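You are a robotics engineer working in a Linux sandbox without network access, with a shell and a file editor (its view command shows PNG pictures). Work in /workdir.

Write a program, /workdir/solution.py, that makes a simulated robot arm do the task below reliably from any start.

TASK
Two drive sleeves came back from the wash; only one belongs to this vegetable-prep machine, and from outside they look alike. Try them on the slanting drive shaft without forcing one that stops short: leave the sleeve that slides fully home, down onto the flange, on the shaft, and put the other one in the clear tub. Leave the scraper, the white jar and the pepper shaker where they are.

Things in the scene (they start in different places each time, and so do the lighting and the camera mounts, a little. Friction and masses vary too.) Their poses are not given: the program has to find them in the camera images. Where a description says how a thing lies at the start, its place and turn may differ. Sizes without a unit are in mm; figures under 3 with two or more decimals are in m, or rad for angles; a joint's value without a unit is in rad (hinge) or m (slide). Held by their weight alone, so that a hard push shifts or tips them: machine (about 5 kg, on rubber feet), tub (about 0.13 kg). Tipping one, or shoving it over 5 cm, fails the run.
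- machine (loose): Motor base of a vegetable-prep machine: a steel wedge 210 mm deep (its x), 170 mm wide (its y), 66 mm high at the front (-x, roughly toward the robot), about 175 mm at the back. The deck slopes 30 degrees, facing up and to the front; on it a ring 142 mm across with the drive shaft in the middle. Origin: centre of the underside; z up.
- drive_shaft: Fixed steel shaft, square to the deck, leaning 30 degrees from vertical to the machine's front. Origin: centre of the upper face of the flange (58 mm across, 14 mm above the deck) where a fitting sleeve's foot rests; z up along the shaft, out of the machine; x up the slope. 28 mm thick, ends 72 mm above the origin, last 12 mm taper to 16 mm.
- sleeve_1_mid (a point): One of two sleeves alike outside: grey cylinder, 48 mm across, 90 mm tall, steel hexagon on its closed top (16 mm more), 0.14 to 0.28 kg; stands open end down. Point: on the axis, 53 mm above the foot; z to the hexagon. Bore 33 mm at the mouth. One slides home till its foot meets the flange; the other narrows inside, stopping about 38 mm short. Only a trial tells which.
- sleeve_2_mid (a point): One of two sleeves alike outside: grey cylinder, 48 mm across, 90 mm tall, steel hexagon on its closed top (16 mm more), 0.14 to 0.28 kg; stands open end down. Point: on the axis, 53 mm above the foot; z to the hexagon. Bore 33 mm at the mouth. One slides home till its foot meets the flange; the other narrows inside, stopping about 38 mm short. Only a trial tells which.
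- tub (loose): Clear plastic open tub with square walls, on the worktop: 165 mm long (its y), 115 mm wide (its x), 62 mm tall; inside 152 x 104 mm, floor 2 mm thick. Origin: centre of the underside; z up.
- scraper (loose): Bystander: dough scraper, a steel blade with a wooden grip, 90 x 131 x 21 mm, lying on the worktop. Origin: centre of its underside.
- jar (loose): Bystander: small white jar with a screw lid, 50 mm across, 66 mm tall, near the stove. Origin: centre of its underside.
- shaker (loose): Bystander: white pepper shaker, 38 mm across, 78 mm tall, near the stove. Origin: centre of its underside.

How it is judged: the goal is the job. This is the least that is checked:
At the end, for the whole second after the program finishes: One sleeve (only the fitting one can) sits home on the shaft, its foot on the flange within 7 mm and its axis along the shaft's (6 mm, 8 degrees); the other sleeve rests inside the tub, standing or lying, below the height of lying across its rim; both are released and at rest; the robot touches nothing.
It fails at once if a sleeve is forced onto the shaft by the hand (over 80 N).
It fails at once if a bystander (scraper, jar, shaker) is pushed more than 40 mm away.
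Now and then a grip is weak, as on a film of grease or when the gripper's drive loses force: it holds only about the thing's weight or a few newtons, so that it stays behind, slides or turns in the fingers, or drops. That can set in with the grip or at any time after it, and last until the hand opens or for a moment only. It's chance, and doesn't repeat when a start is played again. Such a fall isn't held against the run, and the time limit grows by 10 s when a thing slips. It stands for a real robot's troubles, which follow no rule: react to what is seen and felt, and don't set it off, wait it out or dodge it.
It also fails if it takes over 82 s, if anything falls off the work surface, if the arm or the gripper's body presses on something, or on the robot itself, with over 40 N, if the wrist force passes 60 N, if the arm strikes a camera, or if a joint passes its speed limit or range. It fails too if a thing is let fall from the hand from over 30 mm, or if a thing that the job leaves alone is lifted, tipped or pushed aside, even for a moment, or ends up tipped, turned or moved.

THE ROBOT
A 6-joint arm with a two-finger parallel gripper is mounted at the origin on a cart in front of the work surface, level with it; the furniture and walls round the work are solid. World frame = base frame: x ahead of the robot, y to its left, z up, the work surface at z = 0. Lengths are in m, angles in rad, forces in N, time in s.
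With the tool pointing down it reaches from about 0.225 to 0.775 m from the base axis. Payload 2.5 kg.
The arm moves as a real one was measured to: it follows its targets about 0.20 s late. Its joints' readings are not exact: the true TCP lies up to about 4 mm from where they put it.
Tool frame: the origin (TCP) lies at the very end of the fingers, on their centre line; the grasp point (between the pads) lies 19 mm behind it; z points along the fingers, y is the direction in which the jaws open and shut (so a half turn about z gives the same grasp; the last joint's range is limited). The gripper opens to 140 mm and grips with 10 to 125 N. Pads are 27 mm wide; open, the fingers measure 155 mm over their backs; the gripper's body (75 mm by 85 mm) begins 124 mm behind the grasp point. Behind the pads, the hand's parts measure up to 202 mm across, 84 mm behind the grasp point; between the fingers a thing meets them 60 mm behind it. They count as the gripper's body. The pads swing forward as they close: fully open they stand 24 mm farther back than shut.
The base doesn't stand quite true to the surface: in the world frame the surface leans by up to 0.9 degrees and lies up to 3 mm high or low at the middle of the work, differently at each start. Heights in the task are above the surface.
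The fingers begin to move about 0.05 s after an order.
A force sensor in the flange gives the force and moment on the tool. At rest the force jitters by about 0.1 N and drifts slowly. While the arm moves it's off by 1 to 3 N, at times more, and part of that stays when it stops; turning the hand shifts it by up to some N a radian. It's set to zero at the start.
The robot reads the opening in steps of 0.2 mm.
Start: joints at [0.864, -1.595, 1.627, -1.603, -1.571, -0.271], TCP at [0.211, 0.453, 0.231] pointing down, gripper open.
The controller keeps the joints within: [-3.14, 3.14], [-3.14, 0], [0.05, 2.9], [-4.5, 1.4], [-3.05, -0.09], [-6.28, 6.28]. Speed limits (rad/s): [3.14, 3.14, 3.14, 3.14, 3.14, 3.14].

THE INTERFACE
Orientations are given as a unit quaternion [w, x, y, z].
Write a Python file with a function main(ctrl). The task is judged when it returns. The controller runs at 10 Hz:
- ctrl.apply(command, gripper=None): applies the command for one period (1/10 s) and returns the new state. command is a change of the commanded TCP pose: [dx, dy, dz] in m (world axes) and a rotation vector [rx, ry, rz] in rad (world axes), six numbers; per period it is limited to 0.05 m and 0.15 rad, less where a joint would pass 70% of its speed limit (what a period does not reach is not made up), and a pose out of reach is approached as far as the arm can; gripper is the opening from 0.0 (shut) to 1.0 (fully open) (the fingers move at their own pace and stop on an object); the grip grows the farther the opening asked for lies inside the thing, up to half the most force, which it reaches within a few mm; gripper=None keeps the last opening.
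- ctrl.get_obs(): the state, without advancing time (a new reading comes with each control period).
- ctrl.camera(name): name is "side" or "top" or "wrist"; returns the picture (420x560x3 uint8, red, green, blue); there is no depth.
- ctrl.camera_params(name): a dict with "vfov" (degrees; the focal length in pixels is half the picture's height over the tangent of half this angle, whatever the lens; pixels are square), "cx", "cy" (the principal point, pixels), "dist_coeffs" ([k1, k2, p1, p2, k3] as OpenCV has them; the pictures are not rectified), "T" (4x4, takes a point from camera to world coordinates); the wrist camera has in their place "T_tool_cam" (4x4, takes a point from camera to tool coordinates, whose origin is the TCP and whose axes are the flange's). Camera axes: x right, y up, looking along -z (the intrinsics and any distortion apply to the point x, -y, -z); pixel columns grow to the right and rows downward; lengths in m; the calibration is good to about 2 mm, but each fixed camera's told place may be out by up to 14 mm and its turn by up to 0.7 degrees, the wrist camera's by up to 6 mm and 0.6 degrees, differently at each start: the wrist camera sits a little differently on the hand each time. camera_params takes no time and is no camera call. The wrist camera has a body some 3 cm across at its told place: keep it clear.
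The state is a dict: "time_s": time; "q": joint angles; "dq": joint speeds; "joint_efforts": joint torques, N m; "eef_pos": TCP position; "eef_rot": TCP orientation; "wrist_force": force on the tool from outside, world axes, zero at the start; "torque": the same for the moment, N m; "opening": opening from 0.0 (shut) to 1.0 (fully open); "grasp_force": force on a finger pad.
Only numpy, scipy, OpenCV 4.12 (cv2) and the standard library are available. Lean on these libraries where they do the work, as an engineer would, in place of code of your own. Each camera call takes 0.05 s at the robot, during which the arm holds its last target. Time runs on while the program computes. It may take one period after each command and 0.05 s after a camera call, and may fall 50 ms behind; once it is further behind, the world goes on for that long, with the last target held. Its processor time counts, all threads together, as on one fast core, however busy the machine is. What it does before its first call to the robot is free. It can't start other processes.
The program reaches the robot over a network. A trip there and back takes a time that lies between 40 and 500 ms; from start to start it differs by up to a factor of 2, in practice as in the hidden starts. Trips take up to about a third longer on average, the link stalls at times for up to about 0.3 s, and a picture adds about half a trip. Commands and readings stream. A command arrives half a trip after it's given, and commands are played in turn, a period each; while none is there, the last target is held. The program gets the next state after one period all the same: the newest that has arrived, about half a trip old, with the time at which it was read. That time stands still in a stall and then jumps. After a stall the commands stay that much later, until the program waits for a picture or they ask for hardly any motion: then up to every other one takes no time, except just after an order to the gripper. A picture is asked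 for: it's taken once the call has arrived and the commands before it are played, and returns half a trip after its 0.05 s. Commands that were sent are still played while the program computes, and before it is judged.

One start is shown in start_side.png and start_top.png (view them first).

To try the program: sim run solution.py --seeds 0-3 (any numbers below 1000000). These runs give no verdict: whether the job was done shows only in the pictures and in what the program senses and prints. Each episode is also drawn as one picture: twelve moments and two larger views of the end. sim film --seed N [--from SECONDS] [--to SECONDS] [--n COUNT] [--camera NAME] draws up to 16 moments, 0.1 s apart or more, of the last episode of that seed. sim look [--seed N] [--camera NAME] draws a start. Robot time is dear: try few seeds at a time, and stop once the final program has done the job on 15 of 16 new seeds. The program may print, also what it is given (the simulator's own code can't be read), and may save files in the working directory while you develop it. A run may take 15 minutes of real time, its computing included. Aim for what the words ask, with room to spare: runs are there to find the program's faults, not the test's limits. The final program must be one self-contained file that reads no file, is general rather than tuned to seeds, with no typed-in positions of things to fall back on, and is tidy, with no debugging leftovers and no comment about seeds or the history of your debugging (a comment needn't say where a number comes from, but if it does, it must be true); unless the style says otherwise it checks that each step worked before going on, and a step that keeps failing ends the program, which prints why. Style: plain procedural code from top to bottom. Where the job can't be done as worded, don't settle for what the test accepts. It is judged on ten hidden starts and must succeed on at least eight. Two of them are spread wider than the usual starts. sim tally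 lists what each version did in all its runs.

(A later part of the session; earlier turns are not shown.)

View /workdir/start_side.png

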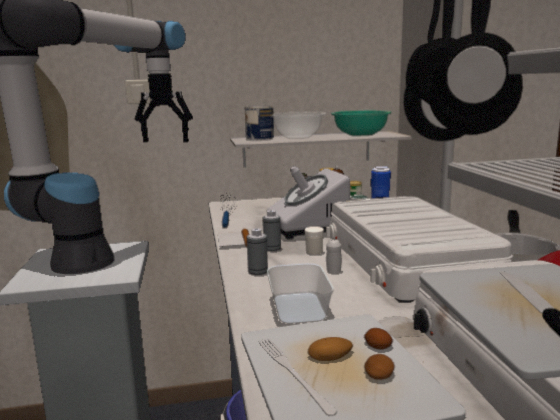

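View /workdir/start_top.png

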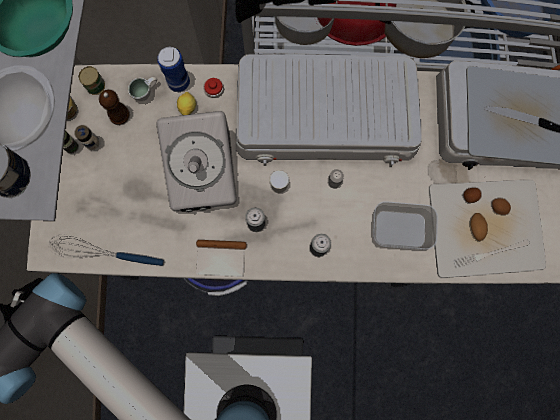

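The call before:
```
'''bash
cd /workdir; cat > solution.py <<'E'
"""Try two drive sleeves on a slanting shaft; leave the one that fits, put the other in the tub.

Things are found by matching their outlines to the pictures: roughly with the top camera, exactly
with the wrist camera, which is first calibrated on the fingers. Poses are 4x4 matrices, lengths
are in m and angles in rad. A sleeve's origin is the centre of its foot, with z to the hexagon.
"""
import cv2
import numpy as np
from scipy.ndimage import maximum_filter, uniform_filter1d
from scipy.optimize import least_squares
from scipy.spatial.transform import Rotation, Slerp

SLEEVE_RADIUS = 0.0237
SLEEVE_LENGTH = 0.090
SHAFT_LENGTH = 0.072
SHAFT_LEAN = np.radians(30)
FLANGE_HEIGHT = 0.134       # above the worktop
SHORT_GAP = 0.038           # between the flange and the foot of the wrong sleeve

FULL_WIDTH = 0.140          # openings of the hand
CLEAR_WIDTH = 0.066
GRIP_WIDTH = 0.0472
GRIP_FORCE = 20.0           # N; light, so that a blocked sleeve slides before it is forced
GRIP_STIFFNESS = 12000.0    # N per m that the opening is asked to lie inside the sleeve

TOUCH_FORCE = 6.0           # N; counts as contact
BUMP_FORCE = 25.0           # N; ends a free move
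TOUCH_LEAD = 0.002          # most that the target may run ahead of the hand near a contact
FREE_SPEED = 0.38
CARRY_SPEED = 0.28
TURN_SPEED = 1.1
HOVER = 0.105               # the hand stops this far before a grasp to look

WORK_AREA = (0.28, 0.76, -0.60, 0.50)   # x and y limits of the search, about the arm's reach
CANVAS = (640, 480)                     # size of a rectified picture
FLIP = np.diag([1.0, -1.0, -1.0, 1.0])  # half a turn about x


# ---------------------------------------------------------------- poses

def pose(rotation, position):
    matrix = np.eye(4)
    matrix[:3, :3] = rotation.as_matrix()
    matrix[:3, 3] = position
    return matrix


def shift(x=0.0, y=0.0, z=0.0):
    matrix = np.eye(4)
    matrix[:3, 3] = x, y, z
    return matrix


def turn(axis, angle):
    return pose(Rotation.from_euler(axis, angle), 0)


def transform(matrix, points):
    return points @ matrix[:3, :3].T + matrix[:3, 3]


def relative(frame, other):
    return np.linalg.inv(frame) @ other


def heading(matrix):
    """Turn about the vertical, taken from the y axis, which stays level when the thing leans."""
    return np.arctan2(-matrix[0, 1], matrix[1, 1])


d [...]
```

```text
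seed 0: stopped at 82.00 s: out of time (82.0 s, 1.99 s of it while the program computed)
  peaks (forces smoothed over 0.04 s; joint_speed as a share of its limit): {'wrist_N': 23.62, 'joint_speed': 0.35}
  printed:
    tag 272542
    trial: home
    trial: home
    trial: home
    trial: home
    trial: home
seed 1: ran (45.98 s, 1.97 s of it while the program computed)
  peaks (forces smoothed over 0.04 s; joint_speed as a share of its limit): {'wrist_N': 20.79, 'joint_speed': 0.36}
  printed:
    tag 279262
    trial: short
    trial: home
    done: one sleeve is home on the shaft, the other is in the tub
seed 0 drawn, picture: /workdir/pics/film_8_0.png
seed 1 drawn, picture: /workdir/pics/film_8_1.png
2 run
  0.3 #0 search ((0.585, <[585. 210. 134.] z[-28.4  -4.   49.6]>)) g0
  2.5 #1 search ((0.828, <[-3.6  0.6  0. ] z[ 0.   0.  57.3]>)) g0
  2.5 #1 refine (<[-2.9  0.4 -2.9] z[-0.  -0.4 57.3]>, 1.000) g0
  2.6 #2 search ((0.652, <[573. 214. 134.] z[-28.4  -4.   49.6]>)) g0
  2.7 #2 search ((0.663, <[573. 214. 139.] z[-28.5  -2.7  49.6]>)) g0
  2.7 #2 refine (<[573.  213.9 139.1] z[-28.5  -3.2  49.6]>, 0.854) g0
  2.7 #2 find_shaft (<[573.  213.9 139.1] z[-28.5  -3.2  49.6]>, [-0.  0.  0.]) g0
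  3.0 #2 search ((0.474, <[ 544. -270.    0.] z[ 0.   0.  57.3]>)) g0
  3.3 #2 search ((0.451, <[432. -94.   0.] z[ 0.   0.  57.3]>), (0.411, <[ 398. -180.    0.] z[ 0.   0.  57.3]>)) g0
  7.2 #4 search ((0.541, <[ 544.  -266.1    0. ] z[ 0.   0.  57.3]>)) g0
  7.6 #4 search ((0.546, <[ 394.  -180.1    0. ] z[ 0.   0.  57.3]>), (0.493, <[428.  -94.1   0. ] z[ 0.   0.  57.3]>)) g0
  7.6 #4 refine (<[ 394.1 -179.4    0.6] z[-0.4 -0.5 57.3]>, 0.916) g0
  7.6 #4 refine (<[426.9 -93.7   0.7] z[ 0.2 -0.3 57.3]>, 0.872) g0
  7.6 #4 refine (<[ 544.3 -267.2   -1.6] z[-0.  -0.  57.3]>, 0.945) g0
  7.8 #4 search ((0.653, <[ 587.5 -101.1    0. ] z[ 0.   0.  57.3]>)) g0
  7.9 #4 search ((0.496, <[ 492.5 -501.1    0. ] z[ 0.   0.  57.3]>), (0.364, <[ 572.5 -403.6    0. ] z[ 0.   0.  57.3]>)) g0
  7.9 #4 survey None g0[ 587.5 -101.1  492.5 -501.1  572.5 -403.6]
  7.9 #4 roomiest_yaw 0.436 g0
  9.8 #5 search ((0.612, <[425.9 -94.7   0.7] z[ 0.2 -0.3 57.3]>)) g0
  9.8 #5 refine (<[427.7 -93.2   7.5] z[-0.  -0.4 57.3]>, 0.938) g0
  9.8 #5 roomiest_yaw 0.436 g0
 12.1 #5 close_hand True g21
 13.0 #6 refine (<[426.9 -93.   25.3] z[ 0.1 -0.4 57.3]>, 0.978) g21
 13.0 #6 sleeve_in_hand <[-0.6 -0.4 46.7] z[ -0.    0.4 -57.3]> g21
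 13.0 #6 pick_up <[-0.6 -0.4 46.7] z[ -0.    0.4 -57.3]> g21
 15.8 #7 refine (<[528.8 208.7 215. ] z[-28.4  -3.2  49.7]>, 0.956) g21
 15.8 #7 sleeve_in_hand <[-0.7 -0.3 46.7] z[  0.1   0.3 -57.3]> g21
 15.8 #7 refine (<[573.2 214.  138.8] z[-28.5  -3.2  49.6]>, 0.800) g21
 16.1 #7 line_up <[-0.7 -0.3 46.7] z[  0.1   0.3 -57.3]> g21
 19.8 #7 feel_along False g21 F[ 6.  -5.6  2.1] hand_in_shaft<[ 0.3 -0.1 77.6] z[ -0.   -0.3 -57.3]>
 20.0 #8 refine (<[557.8 212.3 164.4] z[-28.4  -3.3  49.6]>, 0.945) g21
 20.0 #8 sleeve_in_hand <[-0.9 -0.4 46.9] z[  0.1   0.4 -57.3]> g21
 21.6 #8 feel_along True g22 F[-6.9 -8.4 16.4] hand_in_shaft<[ 1.2  0.1 49.7] z[  0.1  -0.3 -57.3]>
 21.8 #9 refine (<[571.  214.  141.2] z[-28.3  -3.3  49.7]>, 0.957) g21
 21.8 #9 sleeve_in_hand <[-1.2 -0.5 46.9] z[  0.3   0.4 -57.3]> g21
 21.8 #9 slide_on (home, <[-1.2 -0.5 46.9] z[  0.3   0.4 -57.3]>) g21 F[ 5.8 -5.3  2.5] hand_in_shaft<[ 0.5 -0.  50. ] z[  0.   -0.3 -57.3]>
 23.7 #10 search ((0.617, <[570.2 212.8 142.3] z[-28.5  -3.2  49.6]>)) g0
 23.7 #10 refine (<[568.8 213.6 143.8] z[-28.3  -3.4  49.7]>, 0.938) g0
 23.7 #10 sleeve_on_shaft <[568.8 213.6 143.8] z[-28.3  -3.4  49.7]> g0
 23.8 #11 search ((0.622, <[570.2 212.8 142.3] z[-28.5  -3.2  49.6]>)) g0
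 23.8 #11 refine (<[569.  213.6 143.7] z[-28.3  -3.4  49.7]>, 0.947) g0
 23.8 #11 sleeve_on_shaft <[569.  213.6 143.7] z[-28.3  -3.4  49.7]> g0
 26.3 #11 close_hand True g21
 27.4 #12 refine (<[560.6 212.6 157.2] z[-28.4  -3.4  49.7]>, 0.924) g21
 27.4 #12 sleeve_in_hand <[-1.7 -0.2 48.9] z[  0.1   0.2 -57.3]> g21
 27.4 #12 pick_up <[-1.7 -0.2 48.9] z[  0.1   0.2 -57.3]> g21
 29.0 #13 refine (<[542.5 210.6 188.7] z[-28.3  -3.4  49.7]>, 0.946) g21
 29.0 #13 sleeve_in_hand <[-1.6 -0.2 48.3] z[  0.2   0.2 -57.3]> g21
 30.4 #14 refine (<[525.3 208.8 217.6] z[-28.1  -3.4  49.8]>, 0.935) g21
 30.4 #14 sleeve_in_hand <[-1.8 -0.2 48.4] z[  0.4   0.2 -57.3]> g21
 30.4 #14 draw_off <[-1.8 -0.2 48.4] z[  0.4   0.2 -57.3]> g21
 31.2 #15 refine (<[529.2 209.  214.8] z[-28.5  -3.2  49.6]>, 0.967) g21
 31.2 #15 sleeve_in_hand <[-1.8 -0.2 48.5] z[  0.3   0.2 -57.3]> g21
 31.2 #15 refine (<[573.1 213.9 138.9] z[-28.5  -3.3  49.6]>, 0.797) g21
 31.5 #15 line_up <[-1.8 -0.2 48.5] z[  0.3   0.2 -57.3]> g21
 36.0 #15 feel_along False g21 F[ 5.7 -5.7  2.6] hand_in_shaft<[ 1.2 -0.  79.5] z[  0.3  -0.2 -57.3]>
 36.2 #16 refine (<[557.8 212.2 164.6] z[-28.4  -3.3  49.6]>, 0.946) g21
 36.2 #16 sleeve_in_hand <[-1.9 -0.2 48.5] z[  0.3   0.3 -57.3]> g21
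 37.8 #16 feel_along True g22 F[-7.7 -8.7 17.1] hand_in_shaft<[ 2.   0.1 51.3] z[  0.4  -0.2 -57.3]>
 38.0 #17 refine (<[571.1 213.8 141.5] z[-28.3  -3.2  49.7]>, 0.935) g21
 38.0 #17 sleeve_in_hand <[-2.1 -0.2 48.4] z[  0.6   0.2 -57.3]> g21
 38.0 #17 slide_on (home, <[-2.1 -0.2 48.4] z[  0.6   0.2 -57.3]>) g21 F[ 5.8 -5.9  3.3] hand_in_shaft<[ 1.4  0.1 51.6] z[  0.3  -0.2 -57.3]>
 39.6 #18 search ((0.613, <[571.1 213.9 138.9] z[-28.5  -3.3  49.6]>)) g0
 39.6 #18 refine (<[568.8 213.7 144.1] z[-28.3  -3.4  49.7]>, 0.947) g0
 39.6 #18 sleeve_on_shaft <[568.8 213.7 144.1] z[-28.3  -3.4  49.7]> g0
 39.8 #19 search ((0.622, <[570.1 213.7 142.3] z[-28.5  -3.3  49.6]>)) g0
 39.8 #19 refine (<[569.  213.8 143.8] z[-28.3  -3.4  49.7]>, 0.929) g0
 39.8 #19 sleeve_on_shaft <[569.  213.8 143.8] z[-28.3  -3.4  49.7]> g0
 42.0 #19 close_hand True g21
 42.9 #20 refine (<[560.6 212.5 157.3] z[-28.3  -3.4  49.7]>, 0.944) g21
 42.9 #20 sleeve_in_hand <[-1.5 -0.1 48.7] z[  0.2   0.2 -57.3]> g21
 42.9 #20 pick_up <[-1.5 -0.1 48.7] z[  0.2   0.2 -57.3]> g21
 44.2 #21 refine (<[542.4 210.5 188.8] z[-28.2  -3.4  49.8]>, 0.944) g21
 44.2 #21 sleeve_in_hand <[-1.4 -0.1 48. ] z[  0.3   0.2 -57.3]> g21
 45.5 #22 refine (<[525.5 208.7 217.8] z[-28.2  -3.4  49.8]>, 0.944) g21
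 45.5 #22 sleeve_in_hand <[-1.6 -0.1 48.4] z[  0.3   0.2 -57.3]> g21
 45.5 #22 draw_off <[-1.6 -0.1 48.4] z[  0.3   0.2 -57.3]> g21
 46.4 #23 refine (<[529.1 208.9 214.7] z[-28.5  -3.3  49.6]>, 0.956) g21
 46.4 #23 sleeve_in_hand <[-1.6 -0.1 48.6] z[  0.3   0.2 -57.3]> g21
 46.4 #23 refine (<[573.1 213.9 138.8] z[-28.5  -3.3  49.6]>, 0.813) g21
 46.7 #23 line_up <[-1.6 -0.1 48.6] z[  0.3   0.2 -57.3]> g21
 50.3 #23 feel_along False g21 F[ 6.1 -5.8  2. ] hand_in_shaft<[ 1.   0.  79.4] z[  0.2  -0.2 -57.3]>
 50.4 #24 refine (<[557.7 212.1 164.7] z[-28.4  -3.3  49.6]>, 0.944) g21
 50.4 #24 sleeve_in_hand <[-1.6 -0.2 48.6] z[  0.3   0.2 -57.3]> g21
 52.2 #24 feel_along True g22 F[-3.8 -7.9 12.6] hand_in_shaft<[ 1.7  0.1 51.6] z[  0.4  -0.2 -57.3]>
 52.4 #25 refine (<[571.1 213.8 141.5] z[-28.3  -3.3  49.7]>, 0.922) g21
 52.4 #25 sleeve_in_hand <[-1.9 -0.2 48.5] z[  0.5   0.2 -57.3]> g21
 52.4 #25 slide_on (home, <[-1.9 -0.2 48.5] z[  0.5   0.2 -57.3]>) g21 F[ 5.6 -6.   2.4] hand_in_shaft<[ 1.2  0.1 51.9] z[  0.3  -0.2 -57.3]>
 54.0 #26 search ((0.611, <[569.1 213.4 145.7] z[-28.5  -3.3  49.6]>)) g0
 54.0 #26 refine (<[568.8 213.8 143.9] z[-28.3  -3.4  49.7]>, 0.947) g0
 54.0 #26 sleeve_on_shaft <[568.8 213.8 143.9] z[-28.3  -3.4  49.7]> g0
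 54.2 #27 search ((0.620, <[570.1 213.6 142.3] z[-28.5  -3.3  49.6]>)) g0
 54.2 #27 refine (<[569.1 213.8 143.6] z[-28.3  -3.4  49.7]>, 0.956) g0
 54.2 #27 sleeve_on_shaft <[569.1 213.8 143.6] z[-28.3  -3.4  49.7]> g0
 56.5 #27 close_hand True g21
 57.3 #28 refine (<[560.6 212.5 157.3] z[-28.3  -3.4  49.7]>, 0.946) g21
 57.3 #28 sleeve_in_hand <[-1.5 -0.1 48.4] z[  0.2   0.2 -57.3]> g21
 57.3 #28 pick_up <[-1.5 -0.1 48.4] z[  0.2   0.2 -57.3]> g21
 58.6 #29 refine (<[542.6 210.6 188.3] z[-28.2  -3.4  49.8]>, 0.946) g21
 58.6 #29 sleeve_in_hand <[-1.5 -0.2 48.2] z[  0.3   0.2 -57.3]> g21
 59.8 #30 refine (<[525.6 208.6 217.6] z[-28.2  -3.4  49.8]>, 0.945) g21
 59.8 #30 sleeve_in_hand <[-1.6 -0.2 48.3] z[  0.3   0.2 -57.3]> g21
 59.8 #30 draw_off <[-1.6 -0.2 48.3] z[  0.3   0.2 -57.3]> g21
 60.7 #31 refine (<[529.2 208.8 214.8] z[-28.4  -3.2  49.6]>, 0.967) g21
 60.7 #31 sleeve_in_hand <[-1.6 -0.2 48.4] z[  0.3   0.2 -57.3]> g21
 60.7 #31 refine (<[573.2 213.9 138.9] z[-28.5  -3.3  49.6]>, 0.787) g21
 61.0 #31 line_up <[-1.6 -0.2 48.4] z[  0.3   0.2 -57.3]> g21
 64.7 #31 feel_along False g21 F[ 5.7 -5.8  2.4] hand_in_shaft<[ 1.  -0.  78.9] z[  0.2  -0.2 -57.3]>
 64.8 #32 refine (<[557.9 212.2 164.6] z[-28.4  -3.3  49.7]>, 0.956) g21
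 64.8 #32 sleeve_in_hand <[-1.7 -0.1 48.5] z[  0.3   0.2 -57.3]> g21
 66.5 #32 feel_along True g22 F[-4.7 -8.  14.2] hand_in_shaft<[ 1.8  0.1 51.3] z[  0.3  -0.2 -57.3]>
 66.7 #33 refine (<[571.2 213.7 141.4] z[-28.3  -3.2  49.7]>, 0.934) g21
 66.7 #33 sleeve_in_hand <[-1.8 -0.1 48.4] z[  0.4   0.2 -57.3]> g21
 66.7 #33 slide_on (home, <[-1.8 -0.1 48.4] z[  0.4   0.2 -57.3]>) g21 F[ 5.8 -6.1  2.3] hand_in_shaft<[ 1.2  0.1 51.6] z[  0.3  -0.2 -57.3]>
 68.3 #34 search ((0.612, <[568.2 213.4 145.8] z[-28.5  -3.3  49.6]>)) g0
 68.3 #34 refine (<[568.5 213.5 144.9] z[-28.3  -3.3  49.7]>, 0.920) g0
 68.3 #34 sleeve_on_shaft <[568.5 213.5 144.9] z[-28.3  -3.3  49.7]> g0
 68.5 #35 search ((0.612, <[570.2 213.7 142.3] z[-28.5  -3.3  49.6]>)) g0
 68.5 #35 refine (<[569.1 213.6 143.6] z[-28.3  -3.4  49.7]>, 0.947) g0
 68.5 #35 sleeve_on_shaft <[569.1 213.6 143.6] z[-28.3  -3.4  49.7]> g0
 70.8 #35 close_hand True g21
 71.6 #36 refine (<[560.6 212.5 157.2] z[-28.3  -3.4  49.7]>, 0.946) g21
 71.6 #36 sleeve_in_hand <[-1.6 -0.2 48.6] z[  0.1   0.2 -57.3]> g21
 71.6 #36 pick_up <[-1.6 -0.2 48.6] z[  0.1   0.2 -57.3]> g21
 72.9 #37 refine (<[542.4 210.5 188.6] z[-28.2  -3.4  49.8]>, 0.935) g21
 72.9 #37 sleeve_in_hand <[-1.6 -0.1 48. ] z[  0.3   0.2 -57.3]> g21
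 74.1 #38 refine (<[525.6 208.7 217.3] z[-28.2  -3.4  49.8]>, 0.946) g21
 74.1 #38 sleeve_in_hand <[-1.8 -0.2 48.6] z[  0.2   0.2 -57.3]> g21
 74.1 #38 draw_off <[-1.8 -0.2 48.6] z[  0.2   0.2 -57.3]> g21
 75.1 #39 refine (<[529.3 208.9 215. ] z[-28.5  -3.3  49.6]>, 0.946) g21
 75.1 #39 sleeve_in_hand <[-1.7 -0.2 48.6] z[  0.2   0.2 -57.3]> g21
 75.1 #39 refine (<[573.1 213.9 138.9] z[-28.4  -3.3  49.6]>, 0.813) g21
 75.4 #39 line_up <[-1.7 -0.2 48.6] z[  0.2   0.2 -57.3]> g21
 79.2 #39 feel_along False g21 F[ 5.7 -5.7  2.3] hand_in_shaft<[ 1.1  0.  78.7] z[  0.1  -0.2 -57.3]>
 79.5 #40 refine (<[557.9 212.1 164.4] z[-28.4  -3.3  49.7]>, 0.935) g21
 79.5 #40 sleeve_in_hand <[-1.8 -0.2 48.7] z[  0.2   0.2 -57.3]> g21
 81.1 #40 feel_along True g22 F[-3.  -7.7 11.9] hand_in_shaft<[ 1.7  0.1 51.4] z[  0.2  -0.2 -57.3]>
 81.2 #41 refine (<[571.1 213.7 141.5] z[-28.3  -3.3  49.7]>, 0.935) g21
 81.2 #41 sleeve_in_hand <[-1.9 -0.2 48.5] z[  0.4   0.2 -57.3]> g21
 81.2 #41 slide_on (home, <[-1.9 -0.2 48.5] z[  0.4   0.2 -57.3]>) g21 F[ 5.8 -5.7  2.1] hand_in_shaft<[ 1.3  0.  51.7] z[  0.2  -0.2 -57.3]>
  0.3 #0 search ((0.479, <[585. 175. 134.] z[-28.4  -4.   49.6]>)) g0
  2.5 #1 search ((0.839, <[-2.2 -5.   0. ] z[ 0.   0.  57.3]>)) g0
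  2.5 #1 refine (<[-2. -5. -2.] z[ 0.  -0.1 57.3]>, 1.000) g0
  2.6 #2 search ((0.413, <[599. 163. 134.] z[-28.4  -4.   49.6]>)) g0
  2.6 #2 search ((0.618, <[600.3 160.5 132.8] z[-27.9  -6.4  49.6]>)) g0
  2.6 #2 refine (<[599.7 160.9 133.4] z[-27.3  -6.6  50. ]>, 0.946) g0
  2.6 #2 find_shaft (<[599.7 160.9 133.4] z[-27.3  -6.6  50. ]>, [ 0. -0.  0.]) g0
  3.0 #2 search ((0.346, <[ 490. -360.    0.] z[ 0.   0.  57.3]>)) g0
  3.2 #2 search ((0.374, <[ 544. -178.    0.] z[ 0.   0.  57.3]>), (0.355, <[474.   6.   0.] z[ 0.   0.  57.3]>)) g0
  7.0 #4 search ((0.469, <[ 508. -384.    0.] z[ 0.   0.  57.3]>)) g0
  7.3 #4 search ((0.439, <[486. -12.   0.] z[ 0.   0.  57.3]>), (0.420, <[ 558. -196.    0.] z[ 0.   0.  57.3]>)) g0
  7.3 #4 refine (<[484.5 -11.1  -1.8] z[ 0.8  0.1 57.3]>, 0.867) g0
  7.3 #4 refine (<[ 556.9 -196.5   -1.4] z[ 0.5  0.1 57.3]>, 0.850) g0
  7.3 #4 refine (<[ 508.2 -383.4   -1.1] z[ 0.   0.  57.3]>, 0.958) g0
  7.4 #4 search ((0.583, <[582.5 -95.    0. ] z[ 0.   0.  57.3]>)) g0
  7.6 #4 search ((0.438, <[ 555. -525.    0.] z[ 0.   0.  57.3]>), (0.365, <[532.5  72.5   0. ] z[ 0.   0.  57.3]>)) g0
  7.6 #4 survey None g0[ 582.5  -95.   555.  -525.   532.5   72.5]
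  7.6 #4 roomiest_yaw 0.000 g0
  9.9 #5 search ((0.598, <[483.5 -11.1  -1.8] z[ 0.8  0.1 57.3]>)) g0
  9.9 #5 refine (<[485.  -10.9   4.7] z[ 0.7 -0.2 57.3]>, 0.912) g0
  9.9 #5 roomiest_yaw 0.000 g0
 11.8 #5 close_hand True g18
 12.6 #6 refine (<[484.6 -10.9  23.2] z[ 0.9 -0.2 57.3]>, 0.977) g18
 12.6 #6 sleeve_in_hand <[-0.3 -0.  46.1] z[  0.9   0.2 -57.3]> g18
 12.6 #6 pick_up <[-0.3 -0.  46.1] z[  0.9   0.2 -57.3]> g18
 14.9 #7 refine (<[557.7 150.7 209.7] z[-27.2  -6.5  50. ]>, 0.955) g18
 14.9 #7 sleeve_in_hand <[-0.3 -0.  46.5] z[  0.9   0.2 -57.3]> g18
 14.9 #7 refine (<[599.8 160.9 133.3] z[-27.2  -6.6  50. ]>, 0.831) g18
 15.2 #7 line_up <[-0.3 -0.  46.5] z[  0.9   0.2 -57.3]> g18
 17.9 #7 feel_along True g19 F[-17.1  -4.3   8.7] hand_in_shaft<[ 0.2 -0.2 85.6] z[  0.9  -0.3 -57.3]>
 18.1 #8 refine (<[580.8 156.  167.9] z[-27.1  -6.5  50.1]>, 0.966) g18
 18.1 #8 sleeve_in_hand <[-0.5  0.  46.5] z[  1.    0.2 -57.3]> g18
 19.6 #8 feel_along True g19 F[-13.5  -4.1   4.5] hand_in_shaft<[-0.  -0.2 85.8] z[  0.9  -0.3 -57.3]>
 19.7 #9 refine (<[580.7 155.9 167.9] z[-27.1  -6.5  50.1]>, 0.943) g18
 19.7 #9 sleeve_in_hand <[-0.6 -0.  46.5] z[  1.    0.2 -57.3]> g18
 19.7 #9 slide_on (short, <[-0.6 -0.  46.5] z[  1.    0.2 -57.3]>) g18 F[-8.2 -3.2 -1.8] hand_in_shaft<[-0.4 -0.1 86.3] z[  0.8  -0.2 -57.3]>
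 20.6 #10 refine (<[571.9 154.1 183.8] z[-27.1  -6.6  50. ]>, 0.966) g18
 20.6 #10 sleeve_in_hand <[-0.3 -0.  46.3] z[  0.9   0.2 -57.3]> g18
 21.8 #11 refine (<[555.8 150.2 213.5] z[-27.2  -6.6  50. ]>, 0.943) g18
 21.8 #11 sleeve_in_hand <[-0.3 -0.  46.4] z[  0.8   0.2 -57.3]> g18
 21.8 #11 draw_off <[-0.3 -0.  46.4] z[  0.8   0.2 -57.3]> g18
 25.2 #12 refine (<[ 508.  -383.3   91.3] z[ 0.1 -0.1 57.3]>, 0.989) g18
 25.2 #12 sleeve_in_hand <[-0.4 -0.  46.1] z[  1.    0.2 -57.3]> g18
 27.8 #12 feel_along True g19 F[-7.8  3.9 16.2] hand_in_shaft<[-223.7 -509.9   35.6] z[-27.2  -1.  -50.4]>
 29.4 #13 search ((0.517, <[ 508.2 -383.4    0. ] z[ 0.   0.  57.3]>)) g0
 29.4 #13 search ((0.181, <[ 532.7 -410.1   23.7] z[ 6. 57.  0.]>)) g0
 29.4 #13 refine (<[ 508.6 -383.2    9.1] z[ 0.8 -0.1 57.3]>, 0.903) g0
 29.5 #13 refine (<[ 531.8 -404.9   19.9] z[10.7 54.2 15.3]>, 0.402) g0
 29.5 #13 refine (<[ 546.1 -323.    29.3] z[ -6.3 -56.5   7. ]>, 0.293) g0
 29.5 #13 sleeve_near <[ 508.6 -383.2    9.1] z[ 0.8 -0.1 57.3]> g0
 29.5 #13 set_down <[ 508.6 -383.2    9.1] z[ 0.8 -0.1 57.3]> g0
 29.5 #13 roomiest_yaw 0.000 g0
 31.2 #14 search ((0.598, <[ 555.9 -196.5   -1.4] z[ 0.5  0.1 57.3]>)) g0
 31.2 #14 refine (<[ 556.1 -196.1    4.8] z[ 0.8 -0.1 57.3]>, 0.912) g0
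 31.2 #14 roomiest_yaw 0.000 g0
 33.1 #14 close_hand True g17
 34.0 #15 refine (<[ 555.6 -196.    23.1] z[ 1.  -0.2 57.3]>, 0.977) g17
 34.0 #15 sleeve_in_hand <[-0.4  0.  46.2] z[  0.9   0.1 -57.3]> g17
 34.0 #15 pick_up <[-0.4  0.  46.2] z[  0.9   0.1 -57.3]> g17
 37.0 #16 refine (<[557.7 150.6 209.9] z[-27.2  -6.6  50. ]>, 0.966) g17
 37.0 #16 sleeve_in_hand <[-0.3  0.1 46.1] z[  1.    0.1 -57.3]> g17
 37.0 #16 refine (<[599.7 160.6 133.5] z[-27.2  -6.6  50. ]>, 0.824) g17
 37.3 #16 line_up <[-0.3  0.1 46.1] z[  1.    0.1 -57.3]> g17
 40.9 #16 feel_along False g17 F[-7.3 -1.2 -4.2] hand_in_shaft<[-0.9  0.2 77.1] z[  0.9  -0.1 -57.3]>
 41.1 #17 refine (<[585.  157.1 159.4] z[-27.2  -6.6  50. ]>, 0.977) g17
 41.1 #17 sleeve_in_hand <[-0.4  0.1 46.2] z[  1.    0.1 -57.3]> g17
 42.7 #17 feel_along True g17 F[-13.6  -2.2   3.9] hand_in_shaft<[-0.2  0.1 48.3] z[  1.   -0.1 -57.3]>
 42.8 #18 refine (<[598.2 160.3 135.2] z[-27.1  -6.6  50.1]>, 0.989) g17
 42.8 #18 sleeve_in_hand <[-0.6  0.1 46.4] z[  1.1   0.1 -57.3]> g17
 42.8 #18 slide_on (home, <[-0.6  0.1 46.4] z[  1.1   0.1 -57.3]>) g17 F[-7.  -1.8 -4.9] hand_in_shaft<[-0.7  0.1 48.6] z[  0.9  -0.1 -57.3]>
 44.4 #19 search ((0.606, <[597.7 160.6 133.5] z[-27.2  -6.6  50. ]>)) g0
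 44.4 #19 refine (<[596.3 160.4 136.3] z[-27.1  -6.5  50. ]>, 0.894) g0
 44.4 #19 sleeve_on_shaft <[596.3 160.4 136.3] z[-27.1  -6.5  50. ]> g0
```

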